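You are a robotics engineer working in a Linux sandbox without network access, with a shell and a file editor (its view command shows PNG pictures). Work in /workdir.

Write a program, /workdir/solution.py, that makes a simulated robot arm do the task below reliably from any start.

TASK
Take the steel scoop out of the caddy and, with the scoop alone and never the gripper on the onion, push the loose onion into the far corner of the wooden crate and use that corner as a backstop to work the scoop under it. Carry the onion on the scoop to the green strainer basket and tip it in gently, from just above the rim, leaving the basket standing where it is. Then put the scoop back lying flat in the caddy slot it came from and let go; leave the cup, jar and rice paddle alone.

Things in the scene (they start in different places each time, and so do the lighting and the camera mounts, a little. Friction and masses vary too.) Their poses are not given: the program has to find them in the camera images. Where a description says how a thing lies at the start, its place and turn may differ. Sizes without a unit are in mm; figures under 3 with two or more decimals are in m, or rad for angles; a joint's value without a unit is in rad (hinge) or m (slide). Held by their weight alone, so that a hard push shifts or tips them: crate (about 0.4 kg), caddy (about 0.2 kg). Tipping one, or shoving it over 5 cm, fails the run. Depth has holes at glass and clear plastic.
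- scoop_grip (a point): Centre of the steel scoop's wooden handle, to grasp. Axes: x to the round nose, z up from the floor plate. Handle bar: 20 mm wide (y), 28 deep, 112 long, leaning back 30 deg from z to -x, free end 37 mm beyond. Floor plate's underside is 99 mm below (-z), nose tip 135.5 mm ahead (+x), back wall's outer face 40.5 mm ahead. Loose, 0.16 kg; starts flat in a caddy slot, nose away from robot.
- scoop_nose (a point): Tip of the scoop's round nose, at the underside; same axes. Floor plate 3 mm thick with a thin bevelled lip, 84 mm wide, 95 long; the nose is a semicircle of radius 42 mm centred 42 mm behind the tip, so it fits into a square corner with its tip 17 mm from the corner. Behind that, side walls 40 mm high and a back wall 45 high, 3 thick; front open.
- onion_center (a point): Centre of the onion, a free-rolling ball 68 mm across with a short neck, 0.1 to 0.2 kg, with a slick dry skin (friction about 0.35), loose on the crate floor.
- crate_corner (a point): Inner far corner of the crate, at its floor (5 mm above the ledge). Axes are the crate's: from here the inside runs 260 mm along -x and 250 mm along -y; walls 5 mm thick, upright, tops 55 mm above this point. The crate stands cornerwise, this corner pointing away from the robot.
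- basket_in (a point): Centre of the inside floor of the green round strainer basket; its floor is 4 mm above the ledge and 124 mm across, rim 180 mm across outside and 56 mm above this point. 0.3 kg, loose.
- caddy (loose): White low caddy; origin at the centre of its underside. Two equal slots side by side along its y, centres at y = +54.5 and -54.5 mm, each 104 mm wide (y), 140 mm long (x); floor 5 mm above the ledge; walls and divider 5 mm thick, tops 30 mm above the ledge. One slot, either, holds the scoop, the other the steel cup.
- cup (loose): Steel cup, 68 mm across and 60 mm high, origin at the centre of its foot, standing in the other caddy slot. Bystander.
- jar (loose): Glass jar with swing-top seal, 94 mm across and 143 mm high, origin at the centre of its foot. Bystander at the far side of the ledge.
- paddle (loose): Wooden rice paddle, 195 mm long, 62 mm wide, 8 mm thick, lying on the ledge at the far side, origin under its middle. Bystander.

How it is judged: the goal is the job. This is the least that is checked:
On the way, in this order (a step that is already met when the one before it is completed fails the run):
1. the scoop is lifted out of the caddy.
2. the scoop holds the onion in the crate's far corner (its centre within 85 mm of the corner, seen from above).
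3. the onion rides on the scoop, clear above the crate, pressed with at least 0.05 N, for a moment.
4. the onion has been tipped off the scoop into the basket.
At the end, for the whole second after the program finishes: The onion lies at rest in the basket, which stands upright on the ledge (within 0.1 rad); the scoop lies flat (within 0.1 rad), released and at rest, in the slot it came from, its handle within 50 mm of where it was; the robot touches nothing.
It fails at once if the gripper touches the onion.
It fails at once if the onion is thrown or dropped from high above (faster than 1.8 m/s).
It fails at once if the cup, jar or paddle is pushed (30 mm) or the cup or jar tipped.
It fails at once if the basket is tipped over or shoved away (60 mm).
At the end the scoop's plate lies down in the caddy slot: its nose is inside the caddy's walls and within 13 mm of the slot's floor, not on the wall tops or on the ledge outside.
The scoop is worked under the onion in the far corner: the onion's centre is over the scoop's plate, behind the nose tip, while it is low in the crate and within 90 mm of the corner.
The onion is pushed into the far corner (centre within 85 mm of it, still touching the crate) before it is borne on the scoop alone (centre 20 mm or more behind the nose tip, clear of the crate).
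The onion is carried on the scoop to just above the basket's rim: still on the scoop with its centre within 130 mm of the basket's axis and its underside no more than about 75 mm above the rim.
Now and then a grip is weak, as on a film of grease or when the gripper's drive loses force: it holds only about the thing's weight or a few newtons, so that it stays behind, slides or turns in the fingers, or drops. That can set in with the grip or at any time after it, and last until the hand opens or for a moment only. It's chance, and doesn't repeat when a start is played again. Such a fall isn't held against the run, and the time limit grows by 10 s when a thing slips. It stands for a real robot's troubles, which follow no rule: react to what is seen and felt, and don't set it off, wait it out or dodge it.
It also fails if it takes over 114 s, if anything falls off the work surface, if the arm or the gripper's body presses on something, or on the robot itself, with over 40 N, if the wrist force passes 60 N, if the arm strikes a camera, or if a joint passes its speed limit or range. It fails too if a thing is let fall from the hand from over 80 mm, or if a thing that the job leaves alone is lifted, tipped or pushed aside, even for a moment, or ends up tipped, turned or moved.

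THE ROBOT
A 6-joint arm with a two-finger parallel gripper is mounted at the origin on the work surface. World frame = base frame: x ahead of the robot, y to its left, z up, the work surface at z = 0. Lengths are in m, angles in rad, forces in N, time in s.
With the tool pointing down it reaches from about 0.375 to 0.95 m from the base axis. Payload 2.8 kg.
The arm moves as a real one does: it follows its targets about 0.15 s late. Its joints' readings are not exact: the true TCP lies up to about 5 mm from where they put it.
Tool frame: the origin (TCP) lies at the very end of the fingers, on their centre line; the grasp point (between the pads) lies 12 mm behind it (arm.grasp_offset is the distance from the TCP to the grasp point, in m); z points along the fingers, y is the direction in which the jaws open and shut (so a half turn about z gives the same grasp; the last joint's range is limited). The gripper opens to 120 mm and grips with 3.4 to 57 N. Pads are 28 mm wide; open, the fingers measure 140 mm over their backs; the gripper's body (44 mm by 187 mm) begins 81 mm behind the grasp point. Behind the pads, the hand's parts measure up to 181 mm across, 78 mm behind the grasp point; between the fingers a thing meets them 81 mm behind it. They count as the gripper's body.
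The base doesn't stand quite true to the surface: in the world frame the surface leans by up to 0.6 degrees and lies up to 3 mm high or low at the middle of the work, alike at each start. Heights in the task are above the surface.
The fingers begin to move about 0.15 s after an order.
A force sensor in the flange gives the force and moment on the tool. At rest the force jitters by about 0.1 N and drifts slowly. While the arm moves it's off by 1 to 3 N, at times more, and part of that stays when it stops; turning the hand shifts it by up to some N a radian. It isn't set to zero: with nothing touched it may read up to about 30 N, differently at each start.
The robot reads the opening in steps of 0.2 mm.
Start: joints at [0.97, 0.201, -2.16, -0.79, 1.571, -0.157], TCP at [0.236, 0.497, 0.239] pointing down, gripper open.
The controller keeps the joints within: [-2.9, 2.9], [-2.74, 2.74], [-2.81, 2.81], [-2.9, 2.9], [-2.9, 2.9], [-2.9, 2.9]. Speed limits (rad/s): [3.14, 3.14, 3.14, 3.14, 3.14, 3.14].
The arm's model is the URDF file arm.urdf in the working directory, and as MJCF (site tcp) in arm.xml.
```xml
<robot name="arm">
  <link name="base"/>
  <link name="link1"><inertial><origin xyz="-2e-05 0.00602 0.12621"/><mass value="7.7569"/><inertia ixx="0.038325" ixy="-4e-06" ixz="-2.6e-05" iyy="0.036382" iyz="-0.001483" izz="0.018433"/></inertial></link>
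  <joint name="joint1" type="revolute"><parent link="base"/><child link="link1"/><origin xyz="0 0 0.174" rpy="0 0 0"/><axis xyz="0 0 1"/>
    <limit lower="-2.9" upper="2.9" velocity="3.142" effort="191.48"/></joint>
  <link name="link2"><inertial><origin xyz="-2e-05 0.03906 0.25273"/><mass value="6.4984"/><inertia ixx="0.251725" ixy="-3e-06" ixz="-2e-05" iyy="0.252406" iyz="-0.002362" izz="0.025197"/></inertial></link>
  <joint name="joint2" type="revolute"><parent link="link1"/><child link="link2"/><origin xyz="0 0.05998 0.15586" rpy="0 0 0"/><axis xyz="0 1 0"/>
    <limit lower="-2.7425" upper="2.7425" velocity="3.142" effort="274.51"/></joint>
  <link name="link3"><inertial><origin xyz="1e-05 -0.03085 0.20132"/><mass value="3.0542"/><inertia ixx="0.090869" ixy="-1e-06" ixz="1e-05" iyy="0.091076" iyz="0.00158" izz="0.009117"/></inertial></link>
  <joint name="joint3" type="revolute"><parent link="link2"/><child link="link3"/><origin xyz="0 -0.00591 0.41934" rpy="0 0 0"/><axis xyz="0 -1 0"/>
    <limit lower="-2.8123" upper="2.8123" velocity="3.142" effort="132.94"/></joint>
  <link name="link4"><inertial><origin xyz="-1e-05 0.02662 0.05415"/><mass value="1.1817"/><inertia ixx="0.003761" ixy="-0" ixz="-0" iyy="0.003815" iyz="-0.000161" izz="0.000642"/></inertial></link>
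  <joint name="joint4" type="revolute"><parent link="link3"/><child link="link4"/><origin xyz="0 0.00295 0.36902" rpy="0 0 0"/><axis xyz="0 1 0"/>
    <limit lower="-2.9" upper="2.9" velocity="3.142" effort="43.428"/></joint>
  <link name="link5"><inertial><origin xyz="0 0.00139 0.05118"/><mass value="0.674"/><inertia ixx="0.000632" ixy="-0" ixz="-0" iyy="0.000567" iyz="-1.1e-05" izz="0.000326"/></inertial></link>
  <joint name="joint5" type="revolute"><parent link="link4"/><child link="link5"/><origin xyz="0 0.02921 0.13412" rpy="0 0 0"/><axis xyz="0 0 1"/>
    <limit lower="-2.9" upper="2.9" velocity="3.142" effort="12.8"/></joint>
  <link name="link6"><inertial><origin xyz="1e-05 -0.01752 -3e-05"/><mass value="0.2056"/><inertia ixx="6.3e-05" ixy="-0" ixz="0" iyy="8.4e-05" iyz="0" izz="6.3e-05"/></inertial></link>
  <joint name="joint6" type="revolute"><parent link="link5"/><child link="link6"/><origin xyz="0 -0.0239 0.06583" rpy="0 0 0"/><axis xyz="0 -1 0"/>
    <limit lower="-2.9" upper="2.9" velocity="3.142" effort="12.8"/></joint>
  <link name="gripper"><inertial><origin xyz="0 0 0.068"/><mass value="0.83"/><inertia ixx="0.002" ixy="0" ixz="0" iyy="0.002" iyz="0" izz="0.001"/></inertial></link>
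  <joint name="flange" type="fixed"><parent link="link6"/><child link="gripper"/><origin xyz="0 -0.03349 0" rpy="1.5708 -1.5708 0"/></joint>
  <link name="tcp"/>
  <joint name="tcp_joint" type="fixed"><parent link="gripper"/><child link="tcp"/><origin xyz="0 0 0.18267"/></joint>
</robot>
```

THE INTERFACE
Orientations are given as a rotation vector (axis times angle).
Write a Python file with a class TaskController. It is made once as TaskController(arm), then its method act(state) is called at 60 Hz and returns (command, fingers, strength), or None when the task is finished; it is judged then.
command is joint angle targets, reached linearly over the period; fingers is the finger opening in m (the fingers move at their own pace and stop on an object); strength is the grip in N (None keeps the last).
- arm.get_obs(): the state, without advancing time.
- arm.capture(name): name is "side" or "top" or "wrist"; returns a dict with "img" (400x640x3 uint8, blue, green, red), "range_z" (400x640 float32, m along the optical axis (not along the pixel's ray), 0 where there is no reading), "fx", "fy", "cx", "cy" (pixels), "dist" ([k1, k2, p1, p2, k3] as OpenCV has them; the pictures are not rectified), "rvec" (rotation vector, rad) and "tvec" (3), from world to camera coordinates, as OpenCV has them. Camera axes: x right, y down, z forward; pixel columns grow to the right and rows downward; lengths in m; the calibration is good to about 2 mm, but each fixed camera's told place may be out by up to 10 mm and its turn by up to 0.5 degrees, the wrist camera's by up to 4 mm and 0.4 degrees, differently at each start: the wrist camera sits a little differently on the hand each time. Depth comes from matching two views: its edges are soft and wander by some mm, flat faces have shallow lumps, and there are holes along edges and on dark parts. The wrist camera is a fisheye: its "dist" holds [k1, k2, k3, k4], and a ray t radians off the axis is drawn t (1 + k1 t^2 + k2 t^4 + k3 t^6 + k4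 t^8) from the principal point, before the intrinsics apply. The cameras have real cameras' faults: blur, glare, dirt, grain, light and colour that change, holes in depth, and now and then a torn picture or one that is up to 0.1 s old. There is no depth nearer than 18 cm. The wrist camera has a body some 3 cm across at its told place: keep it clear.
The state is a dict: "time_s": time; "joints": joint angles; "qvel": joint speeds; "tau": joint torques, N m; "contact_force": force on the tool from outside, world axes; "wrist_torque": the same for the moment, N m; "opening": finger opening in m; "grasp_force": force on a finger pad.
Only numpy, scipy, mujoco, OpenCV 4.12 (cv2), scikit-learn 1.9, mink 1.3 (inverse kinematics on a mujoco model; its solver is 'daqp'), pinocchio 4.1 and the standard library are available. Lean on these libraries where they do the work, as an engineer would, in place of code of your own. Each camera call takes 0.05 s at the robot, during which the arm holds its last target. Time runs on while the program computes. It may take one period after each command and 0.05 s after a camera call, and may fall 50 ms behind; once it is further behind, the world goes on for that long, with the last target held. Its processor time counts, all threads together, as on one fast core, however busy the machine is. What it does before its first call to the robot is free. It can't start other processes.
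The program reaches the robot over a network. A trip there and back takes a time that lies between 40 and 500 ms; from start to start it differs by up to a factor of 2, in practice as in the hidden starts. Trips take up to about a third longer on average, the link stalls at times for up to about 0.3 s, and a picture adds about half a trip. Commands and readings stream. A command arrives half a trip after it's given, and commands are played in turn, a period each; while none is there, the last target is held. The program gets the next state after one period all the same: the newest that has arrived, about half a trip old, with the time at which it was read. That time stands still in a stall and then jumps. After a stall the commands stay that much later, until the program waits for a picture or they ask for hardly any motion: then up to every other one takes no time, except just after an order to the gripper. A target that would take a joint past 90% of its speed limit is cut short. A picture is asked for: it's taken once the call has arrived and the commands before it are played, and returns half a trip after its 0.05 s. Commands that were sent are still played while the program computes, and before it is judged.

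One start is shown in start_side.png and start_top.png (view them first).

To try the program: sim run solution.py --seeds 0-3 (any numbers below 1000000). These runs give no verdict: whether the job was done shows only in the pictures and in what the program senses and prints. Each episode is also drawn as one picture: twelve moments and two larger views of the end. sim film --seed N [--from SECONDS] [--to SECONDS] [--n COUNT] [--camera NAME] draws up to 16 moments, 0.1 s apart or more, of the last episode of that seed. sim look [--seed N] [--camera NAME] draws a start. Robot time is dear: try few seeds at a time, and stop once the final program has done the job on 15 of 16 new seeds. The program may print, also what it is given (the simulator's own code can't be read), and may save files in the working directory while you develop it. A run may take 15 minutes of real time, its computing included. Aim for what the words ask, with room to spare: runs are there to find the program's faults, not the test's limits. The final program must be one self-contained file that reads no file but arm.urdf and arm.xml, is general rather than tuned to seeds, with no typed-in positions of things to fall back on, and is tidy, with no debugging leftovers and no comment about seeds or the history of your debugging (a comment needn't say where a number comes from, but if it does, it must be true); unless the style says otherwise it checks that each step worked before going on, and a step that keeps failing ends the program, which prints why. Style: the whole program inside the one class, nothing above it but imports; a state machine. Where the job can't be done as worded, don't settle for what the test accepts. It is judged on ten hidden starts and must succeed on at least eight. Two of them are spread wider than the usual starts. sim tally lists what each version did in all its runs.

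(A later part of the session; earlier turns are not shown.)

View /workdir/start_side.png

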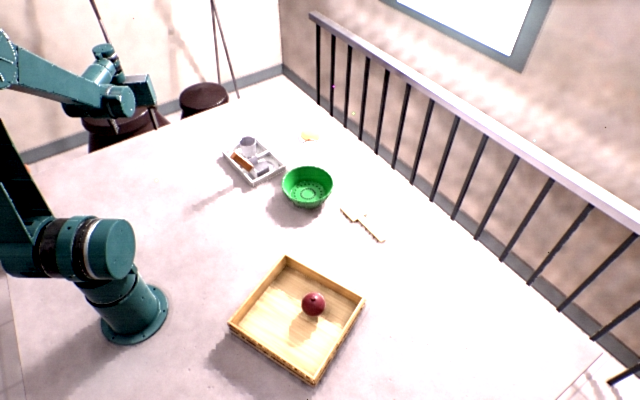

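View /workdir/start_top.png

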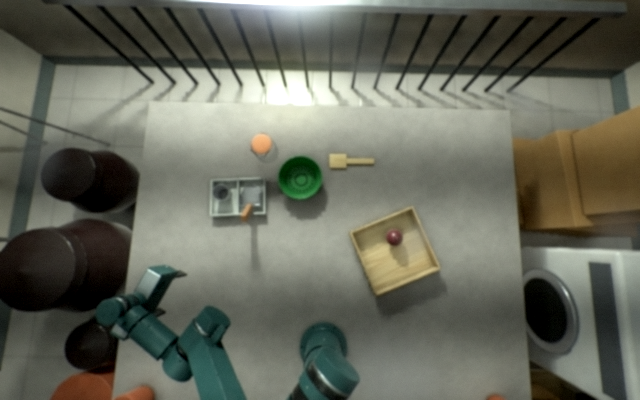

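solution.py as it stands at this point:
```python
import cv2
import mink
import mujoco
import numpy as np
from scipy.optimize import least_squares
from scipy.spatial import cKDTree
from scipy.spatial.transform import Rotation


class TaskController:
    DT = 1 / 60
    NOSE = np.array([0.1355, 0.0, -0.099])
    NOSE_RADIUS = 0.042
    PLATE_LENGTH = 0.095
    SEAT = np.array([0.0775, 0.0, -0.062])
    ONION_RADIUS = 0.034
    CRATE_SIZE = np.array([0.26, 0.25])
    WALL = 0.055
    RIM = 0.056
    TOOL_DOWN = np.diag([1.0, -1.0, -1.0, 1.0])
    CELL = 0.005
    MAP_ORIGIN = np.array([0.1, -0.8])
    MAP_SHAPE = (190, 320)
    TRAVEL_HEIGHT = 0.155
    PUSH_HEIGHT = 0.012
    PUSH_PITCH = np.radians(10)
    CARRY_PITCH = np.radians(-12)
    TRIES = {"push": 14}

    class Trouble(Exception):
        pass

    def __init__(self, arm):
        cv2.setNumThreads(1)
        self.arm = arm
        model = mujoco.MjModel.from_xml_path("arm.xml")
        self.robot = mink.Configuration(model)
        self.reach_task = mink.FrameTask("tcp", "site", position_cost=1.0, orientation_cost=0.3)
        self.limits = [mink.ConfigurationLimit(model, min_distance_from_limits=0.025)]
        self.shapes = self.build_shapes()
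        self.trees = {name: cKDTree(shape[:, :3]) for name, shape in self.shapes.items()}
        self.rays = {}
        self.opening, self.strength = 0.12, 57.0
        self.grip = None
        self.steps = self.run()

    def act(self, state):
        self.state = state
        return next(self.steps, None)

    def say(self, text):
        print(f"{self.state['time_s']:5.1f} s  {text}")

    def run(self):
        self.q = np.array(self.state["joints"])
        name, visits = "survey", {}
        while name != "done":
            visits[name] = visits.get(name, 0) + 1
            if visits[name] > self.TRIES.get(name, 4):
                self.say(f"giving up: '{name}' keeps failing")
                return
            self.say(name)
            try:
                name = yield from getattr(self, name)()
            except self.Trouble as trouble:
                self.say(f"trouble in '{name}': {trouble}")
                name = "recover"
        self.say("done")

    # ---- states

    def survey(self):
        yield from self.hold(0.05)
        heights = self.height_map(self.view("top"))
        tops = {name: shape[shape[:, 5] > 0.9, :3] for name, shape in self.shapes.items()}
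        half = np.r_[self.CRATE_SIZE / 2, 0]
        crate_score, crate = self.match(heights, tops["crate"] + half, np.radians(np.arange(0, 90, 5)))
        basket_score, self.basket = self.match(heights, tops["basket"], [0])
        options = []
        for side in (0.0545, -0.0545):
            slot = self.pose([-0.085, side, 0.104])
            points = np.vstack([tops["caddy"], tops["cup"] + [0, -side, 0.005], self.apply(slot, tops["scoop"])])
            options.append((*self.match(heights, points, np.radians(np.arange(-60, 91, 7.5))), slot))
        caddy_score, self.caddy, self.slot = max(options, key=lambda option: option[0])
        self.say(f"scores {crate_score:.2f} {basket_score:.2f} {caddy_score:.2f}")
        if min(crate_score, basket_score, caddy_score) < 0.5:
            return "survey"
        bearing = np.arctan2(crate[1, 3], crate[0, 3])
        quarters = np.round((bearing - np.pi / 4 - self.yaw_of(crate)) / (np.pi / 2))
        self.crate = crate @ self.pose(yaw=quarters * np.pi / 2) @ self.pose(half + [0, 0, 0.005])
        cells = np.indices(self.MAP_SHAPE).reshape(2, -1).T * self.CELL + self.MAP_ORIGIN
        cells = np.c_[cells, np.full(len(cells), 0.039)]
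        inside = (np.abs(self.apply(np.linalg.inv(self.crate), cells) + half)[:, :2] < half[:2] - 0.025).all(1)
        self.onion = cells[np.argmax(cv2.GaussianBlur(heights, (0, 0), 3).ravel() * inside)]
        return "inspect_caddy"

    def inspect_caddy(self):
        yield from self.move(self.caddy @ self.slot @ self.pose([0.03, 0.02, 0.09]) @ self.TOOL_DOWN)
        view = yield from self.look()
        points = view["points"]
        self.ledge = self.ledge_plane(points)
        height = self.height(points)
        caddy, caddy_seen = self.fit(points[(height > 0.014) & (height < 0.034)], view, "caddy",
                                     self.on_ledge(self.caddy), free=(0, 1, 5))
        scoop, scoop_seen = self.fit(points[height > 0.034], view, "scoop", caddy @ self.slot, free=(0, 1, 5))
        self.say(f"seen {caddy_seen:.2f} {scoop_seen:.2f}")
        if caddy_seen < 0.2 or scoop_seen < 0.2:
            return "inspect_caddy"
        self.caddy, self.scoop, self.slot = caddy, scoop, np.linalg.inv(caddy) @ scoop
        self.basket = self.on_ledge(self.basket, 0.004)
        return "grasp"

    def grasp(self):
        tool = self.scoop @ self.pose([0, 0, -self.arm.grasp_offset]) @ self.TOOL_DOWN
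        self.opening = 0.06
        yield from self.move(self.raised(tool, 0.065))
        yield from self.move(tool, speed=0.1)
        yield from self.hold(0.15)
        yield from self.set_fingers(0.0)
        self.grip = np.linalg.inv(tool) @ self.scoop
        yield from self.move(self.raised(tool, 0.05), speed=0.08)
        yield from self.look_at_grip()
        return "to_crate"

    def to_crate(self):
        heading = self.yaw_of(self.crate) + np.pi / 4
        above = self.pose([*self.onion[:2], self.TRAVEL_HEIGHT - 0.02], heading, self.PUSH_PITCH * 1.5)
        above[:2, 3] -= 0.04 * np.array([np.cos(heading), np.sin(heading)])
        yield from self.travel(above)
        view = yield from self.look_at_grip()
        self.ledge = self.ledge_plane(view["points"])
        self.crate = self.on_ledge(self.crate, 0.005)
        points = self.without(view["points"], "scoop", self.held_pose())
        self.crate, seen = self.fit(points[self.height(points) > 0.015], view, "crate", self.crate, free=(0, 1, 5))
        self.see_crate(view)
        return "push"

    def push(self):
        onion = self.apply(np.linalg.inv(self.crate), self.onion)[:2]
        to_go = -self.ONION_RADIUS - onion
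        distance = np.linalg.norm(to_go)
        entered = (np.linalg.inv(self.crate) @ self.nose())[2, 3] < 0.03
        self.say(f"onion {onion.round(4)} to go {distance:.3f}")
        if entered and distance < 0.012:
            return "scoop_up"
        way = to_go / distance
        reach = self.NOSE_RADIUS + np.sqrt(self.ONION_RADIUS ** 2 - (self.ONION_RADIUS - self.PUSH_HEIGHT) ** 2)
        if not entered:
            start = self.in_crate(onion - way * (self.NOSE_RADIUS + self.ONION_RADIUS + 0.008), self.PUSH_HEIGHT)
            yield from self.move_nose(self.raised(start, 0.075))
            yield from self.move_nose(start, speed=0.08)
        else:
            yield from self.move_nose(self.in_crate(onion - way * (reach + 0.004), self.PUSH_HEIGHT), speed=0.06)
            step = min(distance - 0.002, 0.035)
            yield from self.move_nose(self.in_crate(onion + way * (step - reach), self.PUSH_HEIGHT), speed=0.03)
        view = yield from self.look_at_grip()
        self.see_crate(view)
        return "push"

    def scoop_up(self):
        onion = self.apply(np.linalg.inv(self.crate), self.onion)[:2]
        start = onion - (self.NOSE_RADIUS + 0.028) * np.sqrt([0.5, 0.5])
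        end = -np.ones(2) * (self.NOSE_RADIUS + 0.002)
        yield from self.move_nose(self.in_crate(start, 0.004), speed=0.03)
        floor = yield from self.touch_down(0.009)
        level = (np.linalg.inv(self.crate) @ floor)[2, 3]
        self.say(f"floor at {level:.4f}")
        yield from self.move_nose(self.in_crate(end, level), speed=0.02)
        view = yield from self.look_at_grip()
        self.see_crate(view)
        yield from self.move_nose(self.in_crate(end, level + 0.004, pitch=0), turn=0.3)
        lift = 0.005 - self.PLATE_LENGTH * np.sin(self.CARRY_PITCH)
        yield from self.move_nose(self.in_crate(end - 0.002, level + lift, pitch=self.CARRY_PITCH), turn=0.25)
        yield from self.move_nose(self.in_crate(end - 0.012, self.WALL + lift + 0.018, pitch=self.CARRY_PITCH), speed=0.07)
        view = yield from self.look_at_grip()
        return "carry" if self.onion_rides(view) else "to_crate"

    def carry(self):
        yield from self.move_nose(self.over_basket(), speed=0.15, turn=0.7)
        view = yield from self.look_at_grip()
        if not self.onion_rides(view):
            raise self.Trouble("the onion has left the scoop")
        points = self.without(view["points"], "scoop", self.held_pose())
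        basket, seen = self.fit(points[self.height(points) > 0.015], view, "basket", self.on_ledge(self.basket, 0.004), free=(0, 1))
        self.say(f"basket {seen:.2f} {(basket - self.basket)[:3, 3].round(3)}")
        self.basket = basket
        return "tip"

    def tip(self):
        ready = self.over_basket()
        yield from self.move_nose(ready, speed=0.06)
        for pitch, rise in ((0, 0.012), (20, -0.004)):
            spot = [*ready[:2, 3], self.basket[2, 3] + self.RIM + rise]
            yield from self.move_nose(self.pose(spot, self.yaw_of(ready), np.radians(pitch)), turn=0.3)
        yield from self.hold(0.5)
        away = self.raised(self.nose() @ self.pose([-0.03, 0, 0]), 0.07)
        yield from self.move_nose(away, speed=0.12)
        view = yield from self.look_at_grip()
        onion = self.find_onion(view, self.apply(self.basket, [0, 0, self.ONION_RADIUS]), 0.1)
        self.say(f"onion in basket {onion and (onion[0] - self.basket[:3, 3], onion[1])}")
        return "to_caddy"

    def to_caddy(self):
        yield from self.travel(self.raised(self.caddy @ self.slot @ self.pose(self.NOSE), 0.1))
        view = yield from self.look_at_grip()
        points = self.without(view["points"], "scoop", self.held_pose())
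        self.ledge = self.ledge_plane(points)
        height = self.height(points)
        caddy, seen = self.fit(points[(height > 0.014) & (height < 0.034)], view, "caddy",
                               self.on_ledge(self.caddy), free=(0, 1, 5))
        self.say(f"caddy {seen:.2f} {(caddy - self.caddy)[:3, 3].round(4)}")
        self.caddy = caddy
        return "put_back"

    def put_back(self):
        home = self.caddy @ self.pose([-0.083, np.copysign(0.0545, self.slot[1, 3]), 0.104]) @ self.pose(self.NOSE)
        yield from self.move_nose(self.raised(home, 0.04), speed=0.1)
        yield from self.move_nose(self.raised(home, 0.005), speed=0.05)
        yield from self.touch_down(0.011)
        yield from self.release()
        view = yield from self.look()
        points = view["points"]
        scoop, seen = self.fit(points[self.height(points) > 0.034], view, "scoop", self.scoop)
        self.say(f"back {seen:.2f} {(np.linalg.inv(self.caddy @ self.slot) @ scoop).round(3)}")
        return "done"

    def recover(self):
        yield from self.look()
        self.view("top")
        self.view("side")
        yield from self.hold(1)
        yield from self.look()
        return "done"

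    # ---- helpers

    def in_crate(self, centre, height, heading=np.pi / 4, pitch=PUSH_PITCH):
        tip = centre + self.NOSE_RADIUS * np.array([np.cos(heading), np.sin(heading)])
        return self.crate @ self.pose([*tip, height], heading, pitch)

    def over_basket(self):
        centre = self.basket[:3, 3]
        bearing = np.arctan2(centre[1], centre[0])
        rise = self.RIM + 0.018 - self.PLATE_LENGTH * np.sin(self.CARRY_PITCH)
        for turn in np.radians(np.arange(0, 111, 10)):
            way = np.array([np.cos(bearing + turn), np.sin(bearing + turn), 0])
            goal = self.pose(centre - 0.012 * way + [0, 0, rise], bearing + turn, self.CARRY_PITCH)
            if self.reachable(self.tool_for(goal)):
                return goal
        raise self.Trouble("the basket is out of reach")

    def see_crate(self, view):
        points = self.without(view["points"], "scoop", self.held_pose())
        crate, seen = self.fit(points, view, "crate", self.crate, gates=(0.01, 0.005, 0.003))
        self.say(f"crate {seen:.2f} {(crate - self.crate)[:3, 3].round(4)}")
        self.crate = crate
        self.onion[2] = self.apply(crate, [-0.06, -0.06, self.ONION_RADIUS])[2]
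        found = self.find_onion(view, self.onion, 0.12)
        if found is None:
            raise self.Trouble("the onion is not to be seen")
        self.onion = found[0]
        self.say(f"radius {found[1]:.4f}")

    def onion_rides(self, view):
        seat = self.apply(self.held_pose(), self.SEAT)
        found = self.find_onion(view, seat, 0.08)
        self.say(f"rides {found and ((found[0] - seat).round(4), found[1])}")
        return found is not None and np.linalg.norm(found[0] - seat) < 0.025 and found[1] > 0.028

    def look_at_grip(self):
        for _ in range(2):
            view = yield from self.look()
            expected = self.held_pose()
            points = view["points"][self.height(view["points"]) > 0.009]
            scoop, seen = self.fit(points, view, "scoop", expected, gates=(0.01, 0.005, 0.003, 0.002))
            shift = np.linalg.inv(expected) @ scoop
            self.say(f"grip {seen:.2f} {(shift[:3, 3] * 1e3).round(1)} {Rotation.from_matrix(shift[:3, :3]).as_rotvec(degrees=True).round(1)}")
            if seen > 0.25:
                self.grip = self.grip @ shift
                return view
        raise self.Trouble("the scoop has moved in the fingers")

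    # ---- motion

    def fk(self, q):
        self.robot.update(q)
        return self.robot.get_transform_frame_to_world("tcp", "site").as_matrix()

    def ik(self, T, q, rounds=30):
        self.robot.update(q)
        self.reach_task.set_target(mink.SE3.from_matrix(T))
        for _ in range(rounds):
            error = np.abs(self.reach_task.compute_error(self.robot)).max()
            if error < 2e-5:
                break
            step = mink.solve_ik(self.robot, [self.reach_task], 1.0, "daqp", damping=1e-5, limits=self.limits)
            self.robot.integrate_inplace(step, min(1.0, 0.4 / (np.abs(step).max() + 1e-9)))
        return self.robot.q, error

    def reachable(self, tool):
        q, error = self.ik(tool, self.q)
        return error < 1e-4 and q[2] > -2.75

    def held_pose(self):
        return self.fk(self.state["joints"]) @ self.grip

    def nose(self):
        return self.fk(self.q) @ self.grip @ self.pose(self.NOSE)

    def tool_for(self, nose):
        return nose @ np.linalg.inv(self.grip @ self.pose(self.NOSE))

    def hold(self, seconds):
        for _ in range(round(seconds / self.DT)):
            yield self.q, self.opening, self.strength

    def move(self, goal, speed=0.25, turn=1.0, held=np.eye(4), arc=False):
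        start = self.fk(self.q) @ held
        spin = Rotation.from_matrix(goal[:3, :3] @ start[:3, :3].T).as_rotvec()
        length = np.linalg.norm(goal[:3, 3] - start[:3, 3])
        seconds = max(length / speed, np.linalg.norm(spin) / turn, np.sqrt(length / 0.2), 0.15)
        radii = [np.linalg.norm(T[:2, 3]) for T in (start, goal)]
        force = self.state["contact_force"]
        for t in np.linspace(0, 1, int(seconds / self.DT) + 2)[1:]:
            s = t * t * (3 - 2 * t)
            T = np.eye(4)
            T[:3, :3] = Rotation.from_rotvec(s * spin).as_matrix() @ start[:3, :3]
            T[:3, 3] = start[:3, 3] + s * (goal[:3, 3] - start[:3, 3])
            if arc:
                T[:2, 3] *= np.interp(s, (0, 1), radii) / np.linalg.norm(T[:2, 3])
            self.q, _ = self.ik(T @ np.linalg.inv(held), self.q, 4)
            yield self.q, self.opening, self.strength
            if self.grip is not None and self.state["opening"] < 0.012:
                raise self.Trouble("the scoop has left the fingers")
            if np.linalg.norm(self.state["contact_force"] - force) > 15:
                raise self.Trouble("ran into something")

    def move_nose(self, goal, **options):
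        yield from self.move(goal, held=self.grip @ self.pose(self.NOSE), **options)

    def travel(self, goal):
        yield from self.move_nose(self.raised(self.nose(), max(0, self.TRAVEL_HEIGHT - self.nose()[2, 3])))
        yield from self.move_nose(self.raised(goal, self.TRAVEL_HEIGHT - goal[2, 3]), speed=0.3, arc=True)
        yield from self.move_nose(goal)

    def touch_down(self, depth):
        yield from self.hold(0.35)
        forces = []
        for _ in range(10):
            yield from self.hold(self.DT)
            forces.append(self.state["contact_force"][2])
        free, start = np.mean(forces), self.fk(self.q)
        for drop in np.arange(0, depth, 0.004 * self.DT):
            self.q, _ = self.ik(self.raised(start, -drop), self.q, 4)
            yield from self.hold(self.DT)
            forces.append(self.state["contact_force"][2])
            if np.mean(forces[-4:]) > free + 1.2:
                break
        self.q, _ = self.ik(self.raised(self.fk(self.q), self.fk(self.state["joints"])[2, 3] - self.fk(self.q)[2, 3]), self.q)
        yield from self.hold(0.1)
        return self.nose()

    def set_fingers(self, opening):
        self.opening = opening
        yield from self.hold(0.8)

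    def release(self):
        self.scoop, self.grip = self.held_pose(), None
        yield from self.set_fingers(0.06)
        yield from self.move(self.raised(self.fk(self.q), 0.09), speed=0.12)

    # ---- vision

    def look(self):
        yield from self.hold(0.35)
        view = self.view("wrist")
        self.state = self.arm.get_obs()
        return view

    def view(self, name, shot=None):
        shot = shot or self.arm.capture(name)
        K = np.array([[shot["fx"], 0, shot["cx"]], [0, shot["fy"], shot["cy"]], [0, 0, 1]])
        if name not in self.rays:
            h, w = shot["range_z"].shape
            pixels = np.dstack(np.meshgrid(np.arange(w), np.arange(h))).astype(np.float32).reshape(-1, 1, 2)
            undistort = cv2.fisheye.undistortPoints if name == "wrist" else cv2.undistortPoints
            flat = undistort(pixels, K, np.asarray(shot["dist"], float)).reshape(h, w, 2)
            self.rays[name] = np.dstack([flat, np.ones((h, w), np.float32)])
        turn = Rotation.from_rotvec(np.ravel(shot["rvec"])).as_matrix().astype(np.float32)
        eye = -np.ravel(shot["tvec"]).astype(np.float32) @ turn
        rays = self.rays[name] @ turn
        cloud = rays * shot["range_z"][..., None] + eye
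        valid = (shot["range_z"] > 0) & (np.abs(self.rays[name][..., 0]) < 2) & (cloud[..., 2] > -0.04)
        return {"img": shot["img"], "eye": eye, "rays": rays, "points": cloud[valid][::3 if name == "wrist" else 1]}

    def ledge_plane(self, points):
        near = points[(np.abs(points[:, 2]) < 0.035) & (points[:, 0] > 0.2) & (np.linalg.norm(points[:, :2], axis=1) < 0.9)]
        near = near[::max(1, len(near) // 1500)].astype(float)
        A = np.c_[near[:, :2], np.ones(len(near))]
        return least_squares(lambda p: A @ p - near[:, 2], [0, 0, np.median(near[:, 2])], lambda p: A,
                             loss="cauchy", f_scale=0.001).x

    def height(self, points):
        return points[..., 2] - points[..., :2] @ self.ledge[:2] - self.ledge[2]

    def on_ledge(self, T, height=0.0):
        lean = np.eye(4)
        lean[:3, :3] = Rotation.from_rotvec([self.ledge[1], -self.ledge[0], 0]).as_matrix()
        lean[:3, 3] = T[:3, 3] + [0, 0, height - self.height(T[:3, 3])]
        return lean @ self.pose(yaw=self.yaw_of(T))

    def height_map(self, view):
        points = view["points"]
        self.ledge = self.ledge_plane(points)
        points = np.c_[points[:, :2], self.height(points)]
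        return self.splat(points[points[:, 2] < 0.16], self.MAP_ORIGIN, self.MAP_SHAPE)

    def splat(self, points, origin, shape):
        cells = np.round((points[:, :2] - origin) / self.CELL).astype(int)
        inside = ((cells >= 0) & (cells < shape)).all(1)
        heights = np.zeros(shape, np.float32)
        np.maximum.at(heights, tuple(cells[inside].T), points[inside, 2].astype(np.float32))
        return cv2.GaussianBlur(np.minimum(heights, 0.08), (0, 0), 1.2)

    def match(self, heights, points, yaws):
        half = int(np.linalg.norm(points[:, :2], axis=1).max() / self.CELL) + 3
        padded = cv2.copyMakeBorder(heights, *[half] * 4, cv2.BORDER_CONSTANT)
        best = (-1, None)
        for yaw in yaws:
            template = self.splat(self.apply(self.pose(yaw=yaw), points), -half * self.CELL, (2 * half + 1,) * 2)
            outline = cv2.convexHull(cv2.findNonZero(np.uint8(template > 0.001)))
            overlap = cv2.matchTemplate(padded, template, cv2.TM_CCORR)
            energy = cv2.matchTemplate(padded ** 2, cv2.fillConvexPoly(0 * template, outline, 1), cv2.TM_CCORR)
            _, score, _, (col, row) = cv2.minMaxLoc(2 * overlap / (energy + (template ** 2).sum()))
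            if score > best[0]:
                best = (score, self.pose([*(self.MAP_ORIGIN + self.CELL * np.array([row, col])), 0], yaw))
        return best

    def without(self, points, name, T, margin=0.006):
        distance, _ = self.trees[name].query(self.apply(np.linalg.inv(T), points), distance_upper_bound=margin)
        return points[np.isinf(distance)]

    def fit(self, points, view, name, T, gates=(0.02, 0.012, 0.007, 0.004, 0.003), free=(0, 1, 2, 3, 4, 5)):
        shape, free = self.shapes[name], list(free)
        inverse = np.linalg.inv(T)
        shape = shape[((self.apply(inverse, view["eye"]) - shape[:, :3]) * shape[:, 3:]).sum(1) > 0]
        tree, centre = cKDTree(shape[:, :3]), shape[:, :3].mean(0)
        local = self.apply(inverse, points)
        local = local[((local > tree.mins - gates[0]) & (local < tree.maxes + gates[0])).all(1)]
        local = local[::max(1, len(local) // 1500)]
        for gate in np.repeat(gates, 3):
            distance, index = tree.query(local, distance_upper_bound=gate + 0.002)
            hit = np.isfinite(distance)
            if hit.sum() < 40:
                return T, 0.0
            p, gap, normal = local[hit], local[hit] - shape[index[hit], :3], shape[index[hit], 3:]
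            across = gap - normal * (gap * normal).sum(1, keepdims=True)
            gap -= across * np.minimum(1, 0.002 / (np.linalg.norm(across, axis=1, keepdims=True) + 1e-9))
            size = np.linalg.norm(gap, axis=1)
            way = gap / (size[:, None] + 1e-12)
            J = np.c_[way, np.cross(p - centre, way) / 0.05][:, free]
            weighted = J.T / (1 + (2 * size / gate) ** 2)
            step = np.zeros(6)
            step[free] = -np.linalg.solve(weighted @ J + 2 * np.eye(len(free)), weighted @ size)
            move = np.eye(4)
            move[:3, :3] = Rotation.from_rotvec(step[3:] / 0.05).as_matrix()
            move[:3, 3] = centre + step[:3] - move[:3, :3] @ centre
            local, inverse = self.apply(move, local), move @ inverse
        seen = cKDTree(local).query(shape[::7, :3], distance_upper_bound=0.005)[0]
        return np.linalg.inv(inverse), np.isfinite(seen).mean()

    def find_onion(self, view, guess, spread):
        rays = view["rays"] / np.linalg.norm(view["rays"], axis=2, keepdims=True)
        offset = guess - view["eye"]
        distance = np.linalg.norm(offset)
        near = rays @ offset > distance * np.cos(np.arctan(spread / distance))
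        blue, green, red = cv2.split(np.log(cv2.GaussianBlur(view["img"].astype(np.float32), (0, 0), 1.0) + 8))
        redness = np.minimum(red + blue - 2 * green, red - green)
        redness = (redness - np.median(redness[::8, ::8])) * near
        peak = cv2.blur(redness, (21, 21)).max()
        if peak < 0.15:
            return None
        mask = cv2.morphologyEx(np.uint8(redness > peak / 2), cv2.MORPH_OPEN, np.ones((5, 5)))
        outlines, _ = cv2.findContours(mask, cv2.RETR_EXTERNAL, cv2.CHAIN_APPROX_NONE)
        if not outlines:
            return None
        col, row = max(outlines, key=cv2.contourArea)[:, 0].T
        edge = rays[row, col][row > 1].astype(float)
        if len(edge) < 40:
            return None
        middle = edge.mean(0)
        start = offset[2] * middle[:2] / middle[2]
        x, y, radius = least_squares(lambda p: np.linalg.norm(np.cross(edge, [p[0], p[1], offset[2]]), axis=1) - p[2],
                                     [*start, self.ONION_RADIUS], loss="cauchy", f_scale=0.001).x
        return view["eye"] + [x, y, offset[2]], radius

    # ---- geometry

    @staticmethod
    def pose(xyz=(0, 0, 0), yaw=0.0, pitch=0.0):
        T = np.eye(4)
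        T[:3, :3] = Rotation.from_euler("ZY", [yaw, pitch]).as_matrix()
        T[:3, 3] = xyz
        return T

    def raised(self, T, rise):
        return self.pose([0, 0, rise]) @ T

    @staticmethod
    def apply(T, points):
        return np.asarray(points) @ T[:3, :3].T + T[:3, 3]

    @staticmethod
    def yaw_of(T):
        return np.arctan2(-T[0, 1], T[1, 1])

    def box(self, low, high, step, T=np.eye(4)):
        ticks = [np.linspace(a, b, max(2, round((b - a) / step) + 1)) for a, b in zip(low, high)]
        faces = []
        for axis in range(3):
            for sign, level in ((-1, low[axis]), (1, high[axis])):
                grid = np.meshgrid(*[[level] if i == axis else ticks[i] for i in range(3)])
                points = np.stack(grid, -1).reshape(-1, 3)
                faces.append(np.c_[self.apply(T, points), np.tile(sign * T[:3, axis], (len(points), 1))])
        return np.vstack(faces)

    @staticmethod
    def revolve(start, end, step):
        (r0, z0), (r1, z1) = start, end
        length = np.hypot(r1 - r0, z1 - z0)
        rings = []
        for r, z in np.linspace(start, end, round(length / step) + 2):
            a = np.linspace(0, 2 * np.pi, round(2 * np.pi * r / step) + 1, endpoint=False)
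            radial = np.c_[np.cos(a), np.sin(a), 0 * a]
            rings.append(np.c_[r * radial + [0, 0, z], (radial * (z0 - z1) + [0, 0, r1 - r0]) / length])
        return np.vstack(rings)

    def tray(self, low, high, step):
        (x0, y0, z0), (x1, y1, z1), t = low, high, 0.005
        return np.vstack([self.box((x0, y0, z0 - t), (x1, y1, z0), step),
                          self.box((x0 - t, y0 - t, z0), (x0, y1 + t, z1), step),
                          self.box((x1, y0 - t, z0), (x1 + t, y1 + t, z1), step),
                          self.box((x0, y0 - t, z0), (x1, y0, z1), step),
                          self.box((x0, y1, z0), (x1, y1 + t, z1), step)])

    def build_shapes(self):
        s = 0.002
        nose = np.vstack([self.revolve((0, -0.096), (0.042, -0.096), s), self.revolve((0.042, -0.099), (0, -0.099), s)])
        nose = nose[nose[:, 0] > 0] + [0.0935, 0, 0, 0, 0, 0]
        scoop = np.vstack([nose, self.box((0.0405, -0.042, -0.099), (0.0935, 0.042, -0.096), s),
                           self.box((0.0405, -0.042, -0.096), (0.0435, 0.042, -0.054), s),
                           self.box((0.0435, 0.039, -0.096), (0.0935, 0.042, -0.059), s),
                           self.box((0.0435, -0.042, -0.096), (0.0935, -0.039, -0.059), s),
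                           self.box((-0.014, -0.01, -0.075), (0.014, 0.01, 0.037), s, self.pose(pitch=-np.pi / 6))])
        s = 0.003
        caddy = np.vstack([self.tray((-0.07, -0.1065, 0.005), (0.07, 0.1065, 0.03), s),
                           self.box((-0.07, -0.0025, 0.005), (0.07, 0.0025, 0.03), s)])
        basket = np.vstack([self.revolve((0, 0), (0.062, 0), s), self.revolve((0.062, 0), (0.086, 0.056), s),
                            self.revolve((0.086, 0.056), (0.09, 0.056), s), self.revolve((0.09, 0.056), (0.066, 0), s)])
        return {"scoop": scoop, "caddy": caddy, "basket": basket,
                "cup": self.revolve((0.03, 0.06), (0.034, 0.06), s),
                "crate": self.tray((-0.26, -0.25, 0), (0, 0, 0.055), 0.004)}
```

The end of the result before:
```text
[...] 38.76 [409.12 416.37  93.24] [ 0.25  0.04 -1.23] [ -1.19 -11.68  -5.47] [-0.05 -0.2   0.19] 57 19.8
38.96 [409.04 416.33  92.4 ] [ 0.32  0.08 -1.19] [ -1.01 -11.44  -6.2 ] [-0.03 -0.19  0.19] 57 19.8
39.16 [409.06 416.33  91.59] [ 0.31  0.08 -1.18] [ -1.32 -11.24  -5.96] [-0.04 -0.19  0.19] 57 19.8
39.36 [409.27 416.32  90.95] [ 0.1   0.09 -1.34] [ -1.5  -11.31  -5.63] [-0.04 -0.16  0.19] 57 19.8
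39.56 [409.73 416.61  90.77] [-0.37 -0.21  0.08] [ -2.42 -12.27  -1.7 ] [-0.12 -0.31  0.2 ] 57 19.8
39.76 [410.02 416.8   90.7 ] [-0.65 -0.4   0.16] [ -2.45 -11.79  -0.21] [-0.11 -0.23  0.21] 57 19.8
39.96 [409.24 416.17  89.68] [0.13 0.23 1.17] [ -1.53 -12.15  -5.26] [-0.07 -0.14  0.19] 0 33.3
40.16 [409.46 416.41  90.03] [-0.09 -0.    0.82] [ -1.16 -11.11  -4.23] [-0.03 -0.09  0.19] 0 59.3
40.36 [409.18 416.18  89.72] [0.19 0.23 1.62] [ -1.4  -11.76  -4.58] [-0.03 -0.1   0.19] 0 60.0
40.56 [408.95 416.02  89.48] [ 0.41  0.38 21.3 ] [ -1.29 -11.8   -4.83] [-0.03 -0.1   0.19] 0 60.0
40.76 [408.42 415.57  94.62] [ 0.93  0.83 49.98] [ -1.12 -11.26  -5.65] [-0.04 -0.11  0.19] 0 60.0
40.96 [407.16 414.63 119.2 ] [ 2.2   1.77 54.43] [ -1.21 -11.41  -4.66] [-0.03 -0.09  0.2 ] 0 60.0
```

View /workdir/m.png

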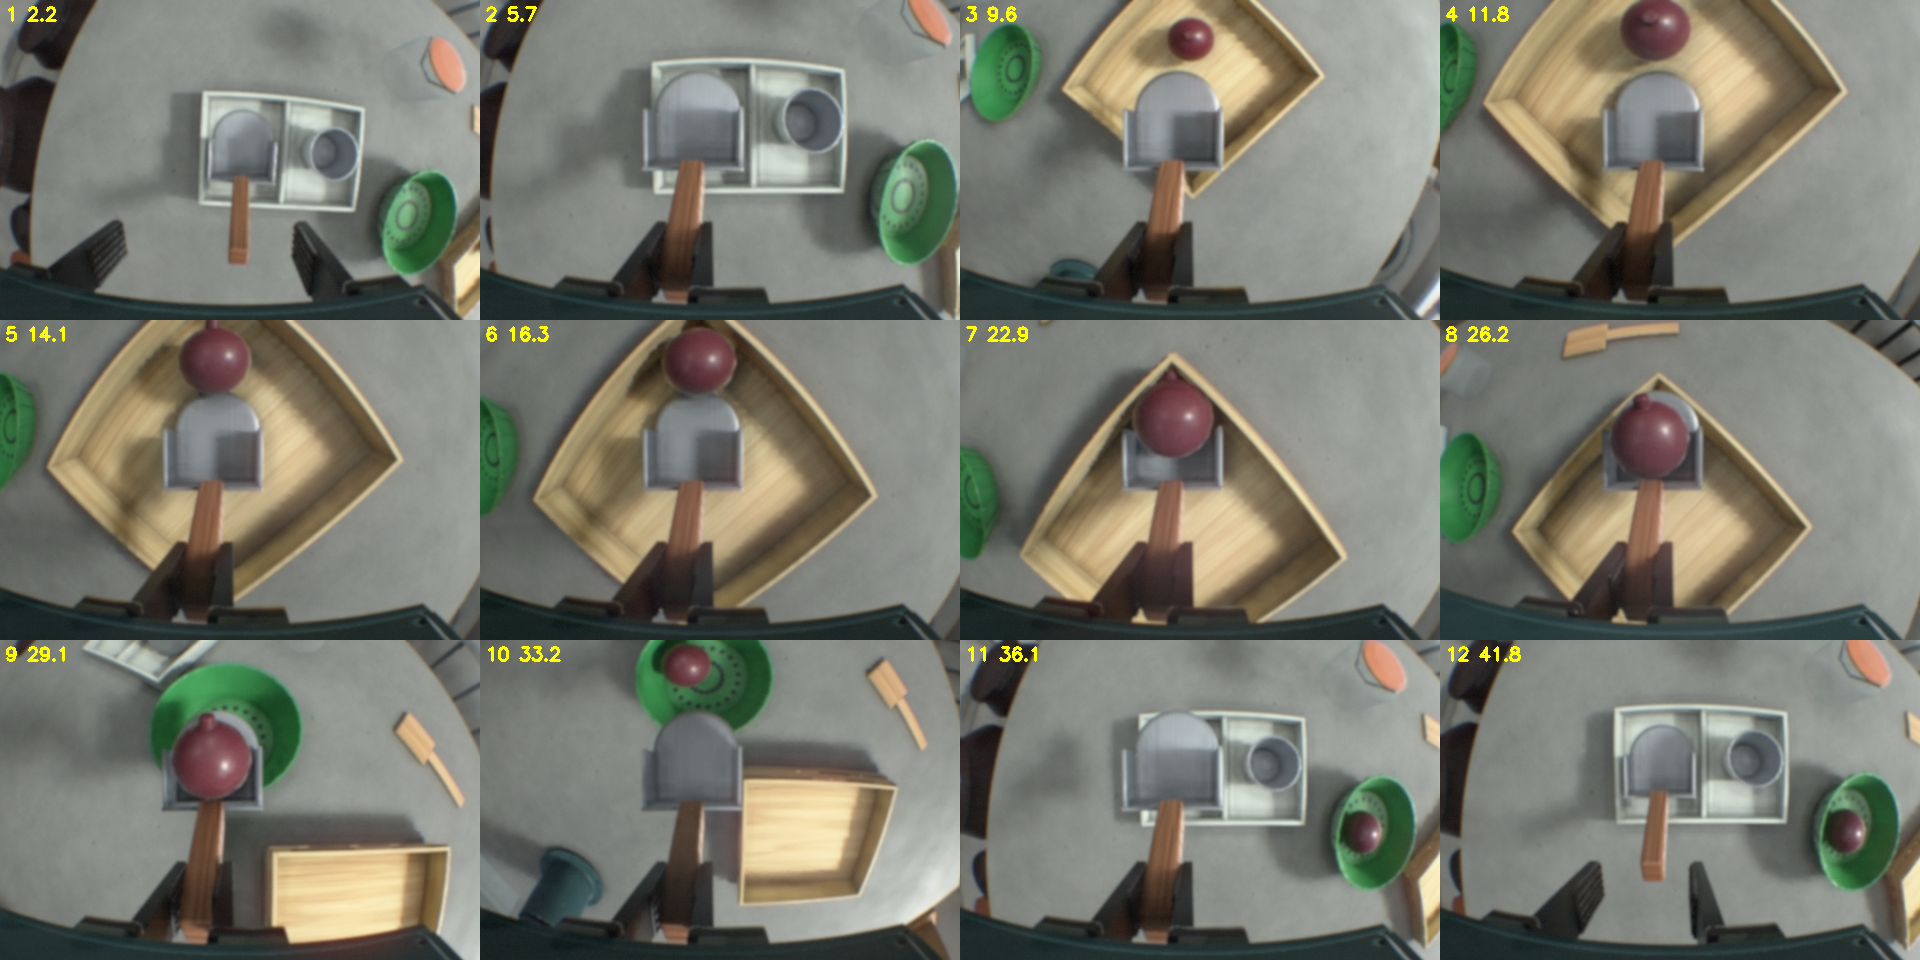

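```bash
cd /workdir; python - <<'E'
s=open('solution.py').read()
a=s.index("        self.q, _ = self.ik(self.raised(self.fk(self.q), self.fk(self.state"); b=s.index("        return self.nose()")
s=s[:a]+"""        overshoot = self.fk(self.state["joints"])[2, 3] - self.fk(self.q)[2, 3]
        self.q, _ = self.ik(self.raised(self.fk(self.q), overshoot + 0.0007), self.q)
        yield from self.hold(0.25)
"""+s[b:]
s=s.replace("found[1] > 0.028","found[1] > 0.026")
open('solution.py','w').write(s)
E
cat solution.py tail.py > dev.py; sim run dev.py --seeds 2-7 > out.txt; grep -vE "^ +#|radius|  push$" out.txt | cut -c1-150
```

```text
seed 2: ran (43.63 s, 0.78 s of it while the program computed)
  peaks (forces smoothed over 0.04 s; joint_speed as a share of its limit): {'wrist_N': 6.51, 'joint_speed': 0.55}
  printed:
      0.0 s  survey
      0.0 s  scores 0.65 0.74 0.83
      0.0 s  inspect_caddy
      2.4 s  seen 0.30 0.34
      2.4 s  grasp
      6.1 s  grip 0.69 [-1.3  0.4 -1. ] [-0.1  0.2 -0.1]
      6.1 s  to_crate
      9.8 s  grip 0.68 [0.7 0.4 1.2] [ 0.1 -0.1 -0.1]
      9.8 s  crate 0.43 [-0.     -0.     -0.0003]
      9.8 s  onion [-0.0829 -0.0747] to go 0.064
     12.1 s  grip 0.65 [ 0.1 -0.2 -0.2] [ 0.1  0.1 -0.2]
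     12.1 s  crate 0.46 [-0.0007  0.0007  0.0001]
     12.1 s  onion [-0.0827 -0.0756] to go 0.064
     14.5 s  grip 0.66 [-0.2  0.2 -0.4] [-0.1 -0.   0.2]
     14.5 s  crate 0.47 [ 0.0004  0.0004 -0.0002]
     14.5 s  onion [-0.0493 -0.0504] to go 0.022
     16.4 s  grip 0.67 [-0.  -0.2 -0.1] [ 0.  -0.  -0.2]
     16.4 s  crate 0.49 [ 0.      0.0002 -0.0003]
     16.4 s  onion [-0.0312 -0.0307] to go 0.004
     16.4 s  scoop_up
     19.3 s  floor at 0.0000
     22.6 s  grip 0.53 [-0.2 -0.  -0.5] [ 0.2 -0.3  0.1]
     22.6 s  crate 0.37 [ 0.0004  0.0004 -0.0004]
     25.9 s  grip 0.45 [0.5 0.3 0.4] [-0.2  0.6 -0. ]
     25.9 s  rides (array([0.008 , 0.0006, 0.    ]), np.float64(0.030875970659378683))
     25.9 s  carry
     29.3 s  grip 0.45 [-0.1 -0.1  0. ] [-0.2 -0.1  0.1]
     29.3 s  rides (array([ 0.0052,  0.0053, -0.    ]), np.float64(0.02936643747227721))
     29.3 s  basket 0.42 [-0.011 -0.001  0.   ]
     29.3 s  tip
     33.4 s  grip 0.69 [ 0.4  0.4 -0.5] [ 0.2 -0.1  0.1]
     33.4 s  onion in basket (array([0.03294369, 0.02693502, 0.03399987]), np.float64(0.027221392900883157))
     33.4 s  to_caddy
     36.3 s  grip 0.70 [ 0.5 -0.8  1.7] [-0.   0.1 -0.1]
     36.3 s  caddy 0.21 [-0.0005 -0.0009  0.    ]
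     36.3 s  put_back
     42.1 s  back 0.37 [[ 1.     0.021  0.002 -0.008]
     [-0.021  1.     0.009  0.002]
     [-0.002 -0.009  1.    -0.   ]
     [ 0.     0.     0.     1.   ]]
     42.1 s  done
    LOG 118cce9f_18734
seed 3: ran (32.97 s, 0.76 s of it while the program computed)
  peaks (forces smoothed over 0.04 s; joint_speed as a share of its limit): {'wrist_N': 4.99, 'joint_speed': 0.83}
  printed:
      0.0 s  survey
      0.0 s  scores 0.64 0.73 0.83
      0.0 s  inspect_caddy
      2.0 s  seen 0.34 0.34
      2.0 s  grasp
      5.4 s  grip 0.69 [-1.1  1.2 -0.5] [-0.1  0.4 -0.5]
      5.4 s  to_crate
      9.6 s  grip 0.69 [0.7 0.  1.1] [ 0.1 -0.  -0.1]
      9.6 s  crate 0.39 [ 0.      0.0001 -0.0007]
      9.6 s  onion [-0.1056 -0.0897] to go 0.091
     11.8 s  grip 0.66 [ 0.  -0.  -0.3] [0.  0.  0.1]
     11.8 s  crate 0.42 [-0.0006  0.0003  0.0003]
     11.8 s  onion [-0.1058 -0.0909] to go 0.092
     13.9 s  grip 0.66 [-0.1 -0.4 -0.2] [ 0.1 -0.   0.3]
     13.9 s  crate 0.46 [ 0.0002  0.0002 -0.0003]
     13.9 s  onion [-0.0754 -0.0685] to go 0.054
     16.1 s  grip 0.66 [ 0.   0.4 -0.1] [-0.1 -0.1 -0.2]
     16.1 s  crate 0.51 [-0.      0.0001 -0.0002]
     16.1 s  onion [-0.0434 -0.0463] to go 0.015
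     17.6 s  grip 0.67 [-0.1  0.1  0. ] [-0.   0.  -0.3]
     17.6 s  crate 0.49 [-0.      0.0001 -0.0001]
     17.6 s  onion [-0.034  -0.0323] to go 0.002
     17.6 s  scoop_up
     20.3 s  floor at 0.0003
     23.7 s  grip 0.65 [-0.  -0.3 -0.1] [0.1 0.1 0.4]
     23.7 s  crate 0.24 [ 0.0084 -0.0063 -0.0001]
     26.9 s  grip 0.70 [0.2 0.3 0.1] [0.1 0.2 0.1]
     26.9 s  rides None
     26.9 s  to_crate
     28.8 s  grip 0.69 [ 0.  -0.4  0.8] [-0.1 -0.1  0. ]
     28.8 s  crate 0.32 [ 0.0105  0.0064 -0.0002]
     28.8 s  trouble in 'to_crate': the onion is not to be seen
     28.8 s  recover
     31.5 s  done
    LOG 50dab20f_18730
seed 4: ran (42.33 s, 0.72 s of it while the program computed)
  peaks (forces smoothed over 0.04 s; joint_speed as a share of its limit): {'wrist_N': 5.67, 'joint_speed': 0.34}
  printed:
      0.0 s  survey
      0.0 s  scores 0.62 0.71 0.80
      0.0 s  inspect_caddy
      2.1 s  seen 0.33 0.32
      2.1 s  grasp
      5.6 s  grip 0.69 [-0.9  0.8 -0. ] [ 0.1  0.4 -0.1]
      5.6 s  to_crate
      9.5 s  grip 0.70 [0.5 0.7 0.8] [-0.3 -0.2  0.1]
      9.5 s  crate 0.42 [-0.     -0.     -0.0008]
      9.5 s  onion [-0.0828 -0.0913] to go 0.075
     11.7 s  grip 0.67 [ 0.2 -0.6 -0.1] [ 0.2  0.1 -0.1]
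     11.7 s  crate 0.44 [-0.0004 -0.0004  0.0007]
     11.7 s  onion [-0.0835 -0.0925] to go 0.077
     14.0 s  grip 0.67 [-0.2  0.2 -0.4] [ 0. -0.  0.]
     14.0 s  crate 0.50 [ 0.0002 -0.     -0.0002]
     14.0 s  onion [-0.0607 -0.061 ] to go 0.038
     16.2 s  grip 0.66 [-0.   0.3  0. ] [-0.1  0.  -0.1]
     16.2 s  crate 0.49 [-0.0002 -0.0003 -0.0004]
     16.2 s  onion [-0.0335 -0.0323] to go 0.002
     16.2 s  scoop_up
     19.0 s  floor at 0.0000
     22.4 s  grip 0.51 [-0.3 -0.5 -0.3] [ 0.3 -0.3  0. ]
     22.4 s  crate 0.36 [-0.0002  0.0001 -0.0003]
     25.5 s  grip 0.45 [0.5 0.4 0.2] [-0.2  0.4 -0.1]
     25.5 s  rides (array([ 0.0067, -0.0013,  0.    ]), np.float64(0.030702943449799756))
     25.5 s  carry
     28.4 s  grip 0.46 [0.2 0.1 0.1] [-0.1  0.  -0.2]
     28.4 s  rides (array([0.006 , 0.0056, 0.    ]), np.float64(0.030301662593983248))
     28.4 s  basket 0.41 [0.003 0.004 0.004]
     28.4 s  tip
     32.3 s  grip 0.68 [-0.2  0.5 -0.5] [ 0.2 -0.1  0.5]
     32.3 s  onion in basket (array([ 0.02864821, -0.00219736,  0.03399869]), np.float64(0.02805091930629915))
     32.3 s  to_caddy
     35.2 s  grip 0.69 [ 0.2 -0.7  0.9] [-0.1 -0.  -0. ]
     35.2 s  caddy 0.22 [ 0.0001 -0.0008  0.0002]
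     35.2 s  put_back
     40.9 s  back 0.37 [[ 1.    -0.013  0.002 -0.003]
     [ 0.013  1.     0.005 -0.002]
     [-0.002 -0.005  1.     0.   ]
     [ 0.     0.     0.     1.   ]]
     40.9 s  done
    LOG ef571084_18736
seed 5: ran (42.77 s, 0.71 s of it while the program computed)
  peaks (forces smoothed over 0.04 s; joint_speed as a share of its limit): {'wrist_N': 5.98, 'joint_speed': 0.31}
  printed:
      0.0 s  survey
      0.0 s  scores 0.61 0.73 0.83
      0.0 s  inspect_caddy
      2.0 s  seen 0.34 0.34
      2.0 s  grasp
      5.5 s  grip 0.68 [-1.   0.7 -0.1] [-0.1  0.3 -0.7]
      5.5 s  to_crate
      9.3 s  grip 0.68 [0.6 0.1 1. ] [ 0.  -0.1  0.1]
      9.3 s  crate 0.39 [ 0.0002 -0.0001 -0.0012]
      9.3 s  onion [-0.1057 -0.0921] to go 0.092
     11.4 s  grip 0.65 [ 0.2 -0.2 -0.3] [ 0.  0. -0.]
     11.4 s  crate 0.42 [-0.0011  0.0004  0.0005]
     11.4 s  onion [-0.106  -0.0924] to go 0.093
     13.6 s  grip 0.64 [-0.2  0.2 -0.2] [-0.1  0.   0.1]
     13.6 s  crate 0.48 [ 0.0003  0.0002 -0.    ]
     13.6 s  onion [-0.0749 -0.0702] to go 0.055
     15.8 s  grip 0.65 [-0.1 -0.3  0. ] [-0.   0.   0.3]
     15.8 s  crate 0.47 [ 0.0003  0.0006 -0.0002]
     15.8 s  onion [-0.0438 -0.0466] to go 0.016
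     17.3 s  grip 0.65 [-0.  -0.1 -0.2] [ 0.1 -0.1 -0.1]
     17.3 s  crate 0.47 [ 0.0001 -0.0003 -0.0001]
     17.3 s  onion [-0.0323 -0.0318] to go 0.003
     17.3 s  scoop_up
     20.1 s  floor at 0.0001
     23.4 s  grip 0.49 [0.1 0.4 0.3] [-0.1  0.3 -0.1]
     23.4 s  crate 0.34 [-0.0005  0.0004 -0.0007]
     26.6 s  grip 0.42 [ 0.  -0.3 -0.1] [0.2 0.  0. ]
     26.6 s  rides (array([ 0.0068, -0.003 ,  0.    ]), np.float64(0.031804570251468246))
     26.6 s  carry
     28.7 s  grip 0.42 [-0.3  0.1  0. ] [-0.1 -0.1 -0.1]
     28.7 s  rides (array([0.0068, 0.004 , 0.    ]), np.float64(0.03142781238272438))
     28.7 s  basket 0.42 [0.005 0.002 0.002]
     28.7 s  tip
     32.7 s  grip 0.69 [ 0.3  0.4 -0.2] [-0.1 -0.1  0.3]
     32.7 s  onion in basket (array([ 0.03196311, -0.00028622,  0.03399921]), np.float64(0.027912196745563583))
     32.7 s  to_caddy
     35.7 s  grip 0.69 [ 0.2 -0.5  0.5] [ 0.  -0.1 -0. ]
     35.7 s  caddy 0.21 [ 0.0005 -0.0007  0.0002]
     35.7 s  put_back
     41.3 s  back 0.37 [[ 0.999  0.045  0.    -0.002]
     [-0.045  0.999  0.009  0.006]
     [ 0.    -0.009  1.     0.   ]
     [ 0.     0.     0.     1.   ]]
     41.3 s  done
    LOG acb241d1_18735
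seed 6: ran (41.86 s, 0.65 s of it while the program computed)
  peaks (forces smoothed over 0.04 s; joint_speed as a share of its limit): {'wrist_N': 5.4, 'joint_speed': 0.46}
  printed:
      0.0 s  survey
      0.0 s  scores 0.59 0.71 0.84
      0.0 s  inspect_caddy
      2.8 s  seen 0.35 0.33
      2.8 s  grasp
      6.3 s  grip 0.69 [-0.8 -0.1 -0.7] [-0.   0.2  0. ]
      6.3 s  to_crate
      9.7 s  grip 0.70 [ 0.4 -0.1  0.8] [ 0.1 -0.1  0. ]
      9.7 s  crate 0.42 [-0.0001 -0.     -0.0005]
      9.7 s  onion [-0.0685 -0.0814] to go 0.059
     11.8 s  grip 0.65 [ 0.1 -0.2 -0. ] [-0.   0.  -0.1]
     11.8 s  crate 0.48 [-0.0005  0.0001  0.0002]
     11.8 s  onion [-0.0689 -0.0826] to go 0.060
     14.0 s  grip 0.64 [-0.1  0.5 -0.2] [-0.   0.  -0.1]
     14.0 s  crate 0.51 [-0.0001  0.0003 -0.0003]
     14.0 s  onion [-0.0468 -0.0521] to go 0.022
     15.7 s  grip 0.66 [-0.2 -0.2 -0.5] [ 0.  -0.3  0. ]
     15.7 s  crate 0.47 [-0.      0.0002 -0.0001]
     15.7 s  onion [-0.0341 -0.0322] to go 0.002
     15.7 s  scoop_up
     18.5 s  floor at 0.0003
     21.9 s  grip 0.51 [-0.1 -0.4  0.1] [-0.   0.1  0.3]
     21.9 s  crate 0.37 [ 0.0008 -0.0004 -0.0007]
     25.0 s  grip 0.43 [0.4 0.1 0.2] [ 0.1  0.4 -0.2]
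     25.0 s  rides (array([ 0.0066, -0.0004, -0.    ]), np.float64(0.030652184755504904))
     25.0 s  carry
     28.2 s  grip 0.43 [-0.   0.4  0.1] [-0.2  0.  -0. ]
     28.2 s  rides (array([0.0016, 0.0067, 0.    ]), np.float64(0.030648984249422105))
     28.2 s  basket 0.44 [0.003 0.003 0.002]
     28.2 s  tip
     32.1 s  grip 0.69 [0.3 0.  0. ] [ 0.1 -0.2  0.1]
     32.1 s  onion in basket (array([0.04019837, 0.02739455, 0.03399864]), np.float64(0.027031773513918216))
     32.1 s  to_caddy
     34.7 s  grip 0.67 [ 0.1 -0.9  0.8] [-0.  -0.   0.2]
     34.7 s  caddy 0.20 [-0.0002 -0.0008  0.0002]
     34.7 s  put_back
     40.4 s  back 0.35 [[ 0.999  0.045  0.002  0.001]
     [-0.045  0.999  0.001  0.008]
     [-0.002 -0.001  1.    -0.001]
     [ 0.     0.     0.     1.   ]]
     40.4 s  done
    LOG 9fadb08b_18758
seed 7: ran (42.23 s, 0.6 s of it while the program computed)
  peaks (forces smoothed over 0.04 s; joint_speed as a share of its limit): {'wrist_N': 6.05, 'joint_speed': 0.34}
  printed:
      0.0 s  survey
      0.0 s  scores 0.62 0.73 0.82
      0.0 s  inspect_caddy
      2.0 s  seen 0.36 0.33
      2.0 s  grasp
      5.5 s  grip 0.70 [-0.5  2.6 -0.4] [-0.2  0.5 -0.7]
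      5.5 s  to_crate
      9.3 s  grip 0.69 [0.6 0.  1.1] [ 0.1 -0.1 -0.1]
      9.3 s  crate 0.39 [-0.      0.0002 -0.0007]
      9.3 s  onion [-0.096  -0.0701] to go 0.072
     11.5 s  grip 0.65 [ 0.2 -0.2 -0.3] [-0.  -0.1  0. ]
     11.5 s  crate 0.46 [-0.0004  0.0004  0.0001]
     11.5 s  onion [-0.0957 -0.0711] to go 0.072
     13.8 s  grip 0.67 [-0.1  0.  -0.1] [-0.   0.1  0.2]
     13.8 s  crate 0.46 [ 0.0003 -0.0001  0.    ]
     13.8 s  onion [-0.0635 -0.0487] to go 0.033
     15.8 s  grip 0.65 [-0.   0.2 -0.2] [ 0.  -0.1 -0.2]
     15.8 s  crate 0.49 [-0.0002 -0.0003  0.0001]
     15.8 s  onion [-0.0312 -0.0303] to go 0.005
     15.8 s  scoop_up
     19.1 s  floor at -0.0002
     22.3 s  grip 0.49 [-0.3 -0.1 -0.4] [ 0.  -0.4 -0. ]
     22.3 s  crate 0.37 [ 0.0001  0.0001 -0.0001]
     25.5 s  grip 0.44 [0.4 0.2 0.3] [-0.   0.7 -0.1]
     25.5 s  rides (array([ 0.0065, -0.0002,  0.    ]), np.float64(0.03064124111518902))
     25.5 s  carry
     28.3 s  grip 0.43 [-0.1 -0.   0.1] [-0. -0.  0.]
     28.3 s  rides (array([0.0065, 0.0024, 0.    ]), np.float64(0.030130326604615655))
     28.3 s  basket 0.42 [-0.003  0.005  0.002]
     28.3 s  tip
     32.2 s  grip 0.69 [ 0.1  0.1 -0.1] [ 0.1 -0.1  0.8]
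     32.2 s  onion in basket (array([ 0.01143409, -0.03955775,  0.03399934]), np.float64(0.028326689039242833))
     32.2 s  to_caddy
     35.1 s  grip 0.68 [0.1 0.  0.7] [ 0.  -0.  -0.4]
     35.1 s  caddy 0.21 [ 0.0001 -0.     -0.    ]
     35.1 s  put_back
     40.8 s  back 0.36 [[ 1.     0.009  0.005 -0.001]
     [-0.009  1.     0.006  0.001]
     [-0.005 -0.006  1.     0.   ]
     [ 0.     0.     0.     1.   ]]
     40.8 s  done
    LOG b94c4c6f_18765
seed 2 drawn, picture: /workdir/pics/film_9_2.png
seed 3 drawn, picture: /workdir/pics/film_9_3.png
seed 4 drawn, picture: /workdir/pics/film_9_4.png
seed 5 drawn, picture: /workdir/pics/film_9_5.png
seed 6 drawn, picture: /workdir/pics/film_9_6.png
seed 7 drawn, picture: /workdir/pics/film_9_7.png
6 run
```

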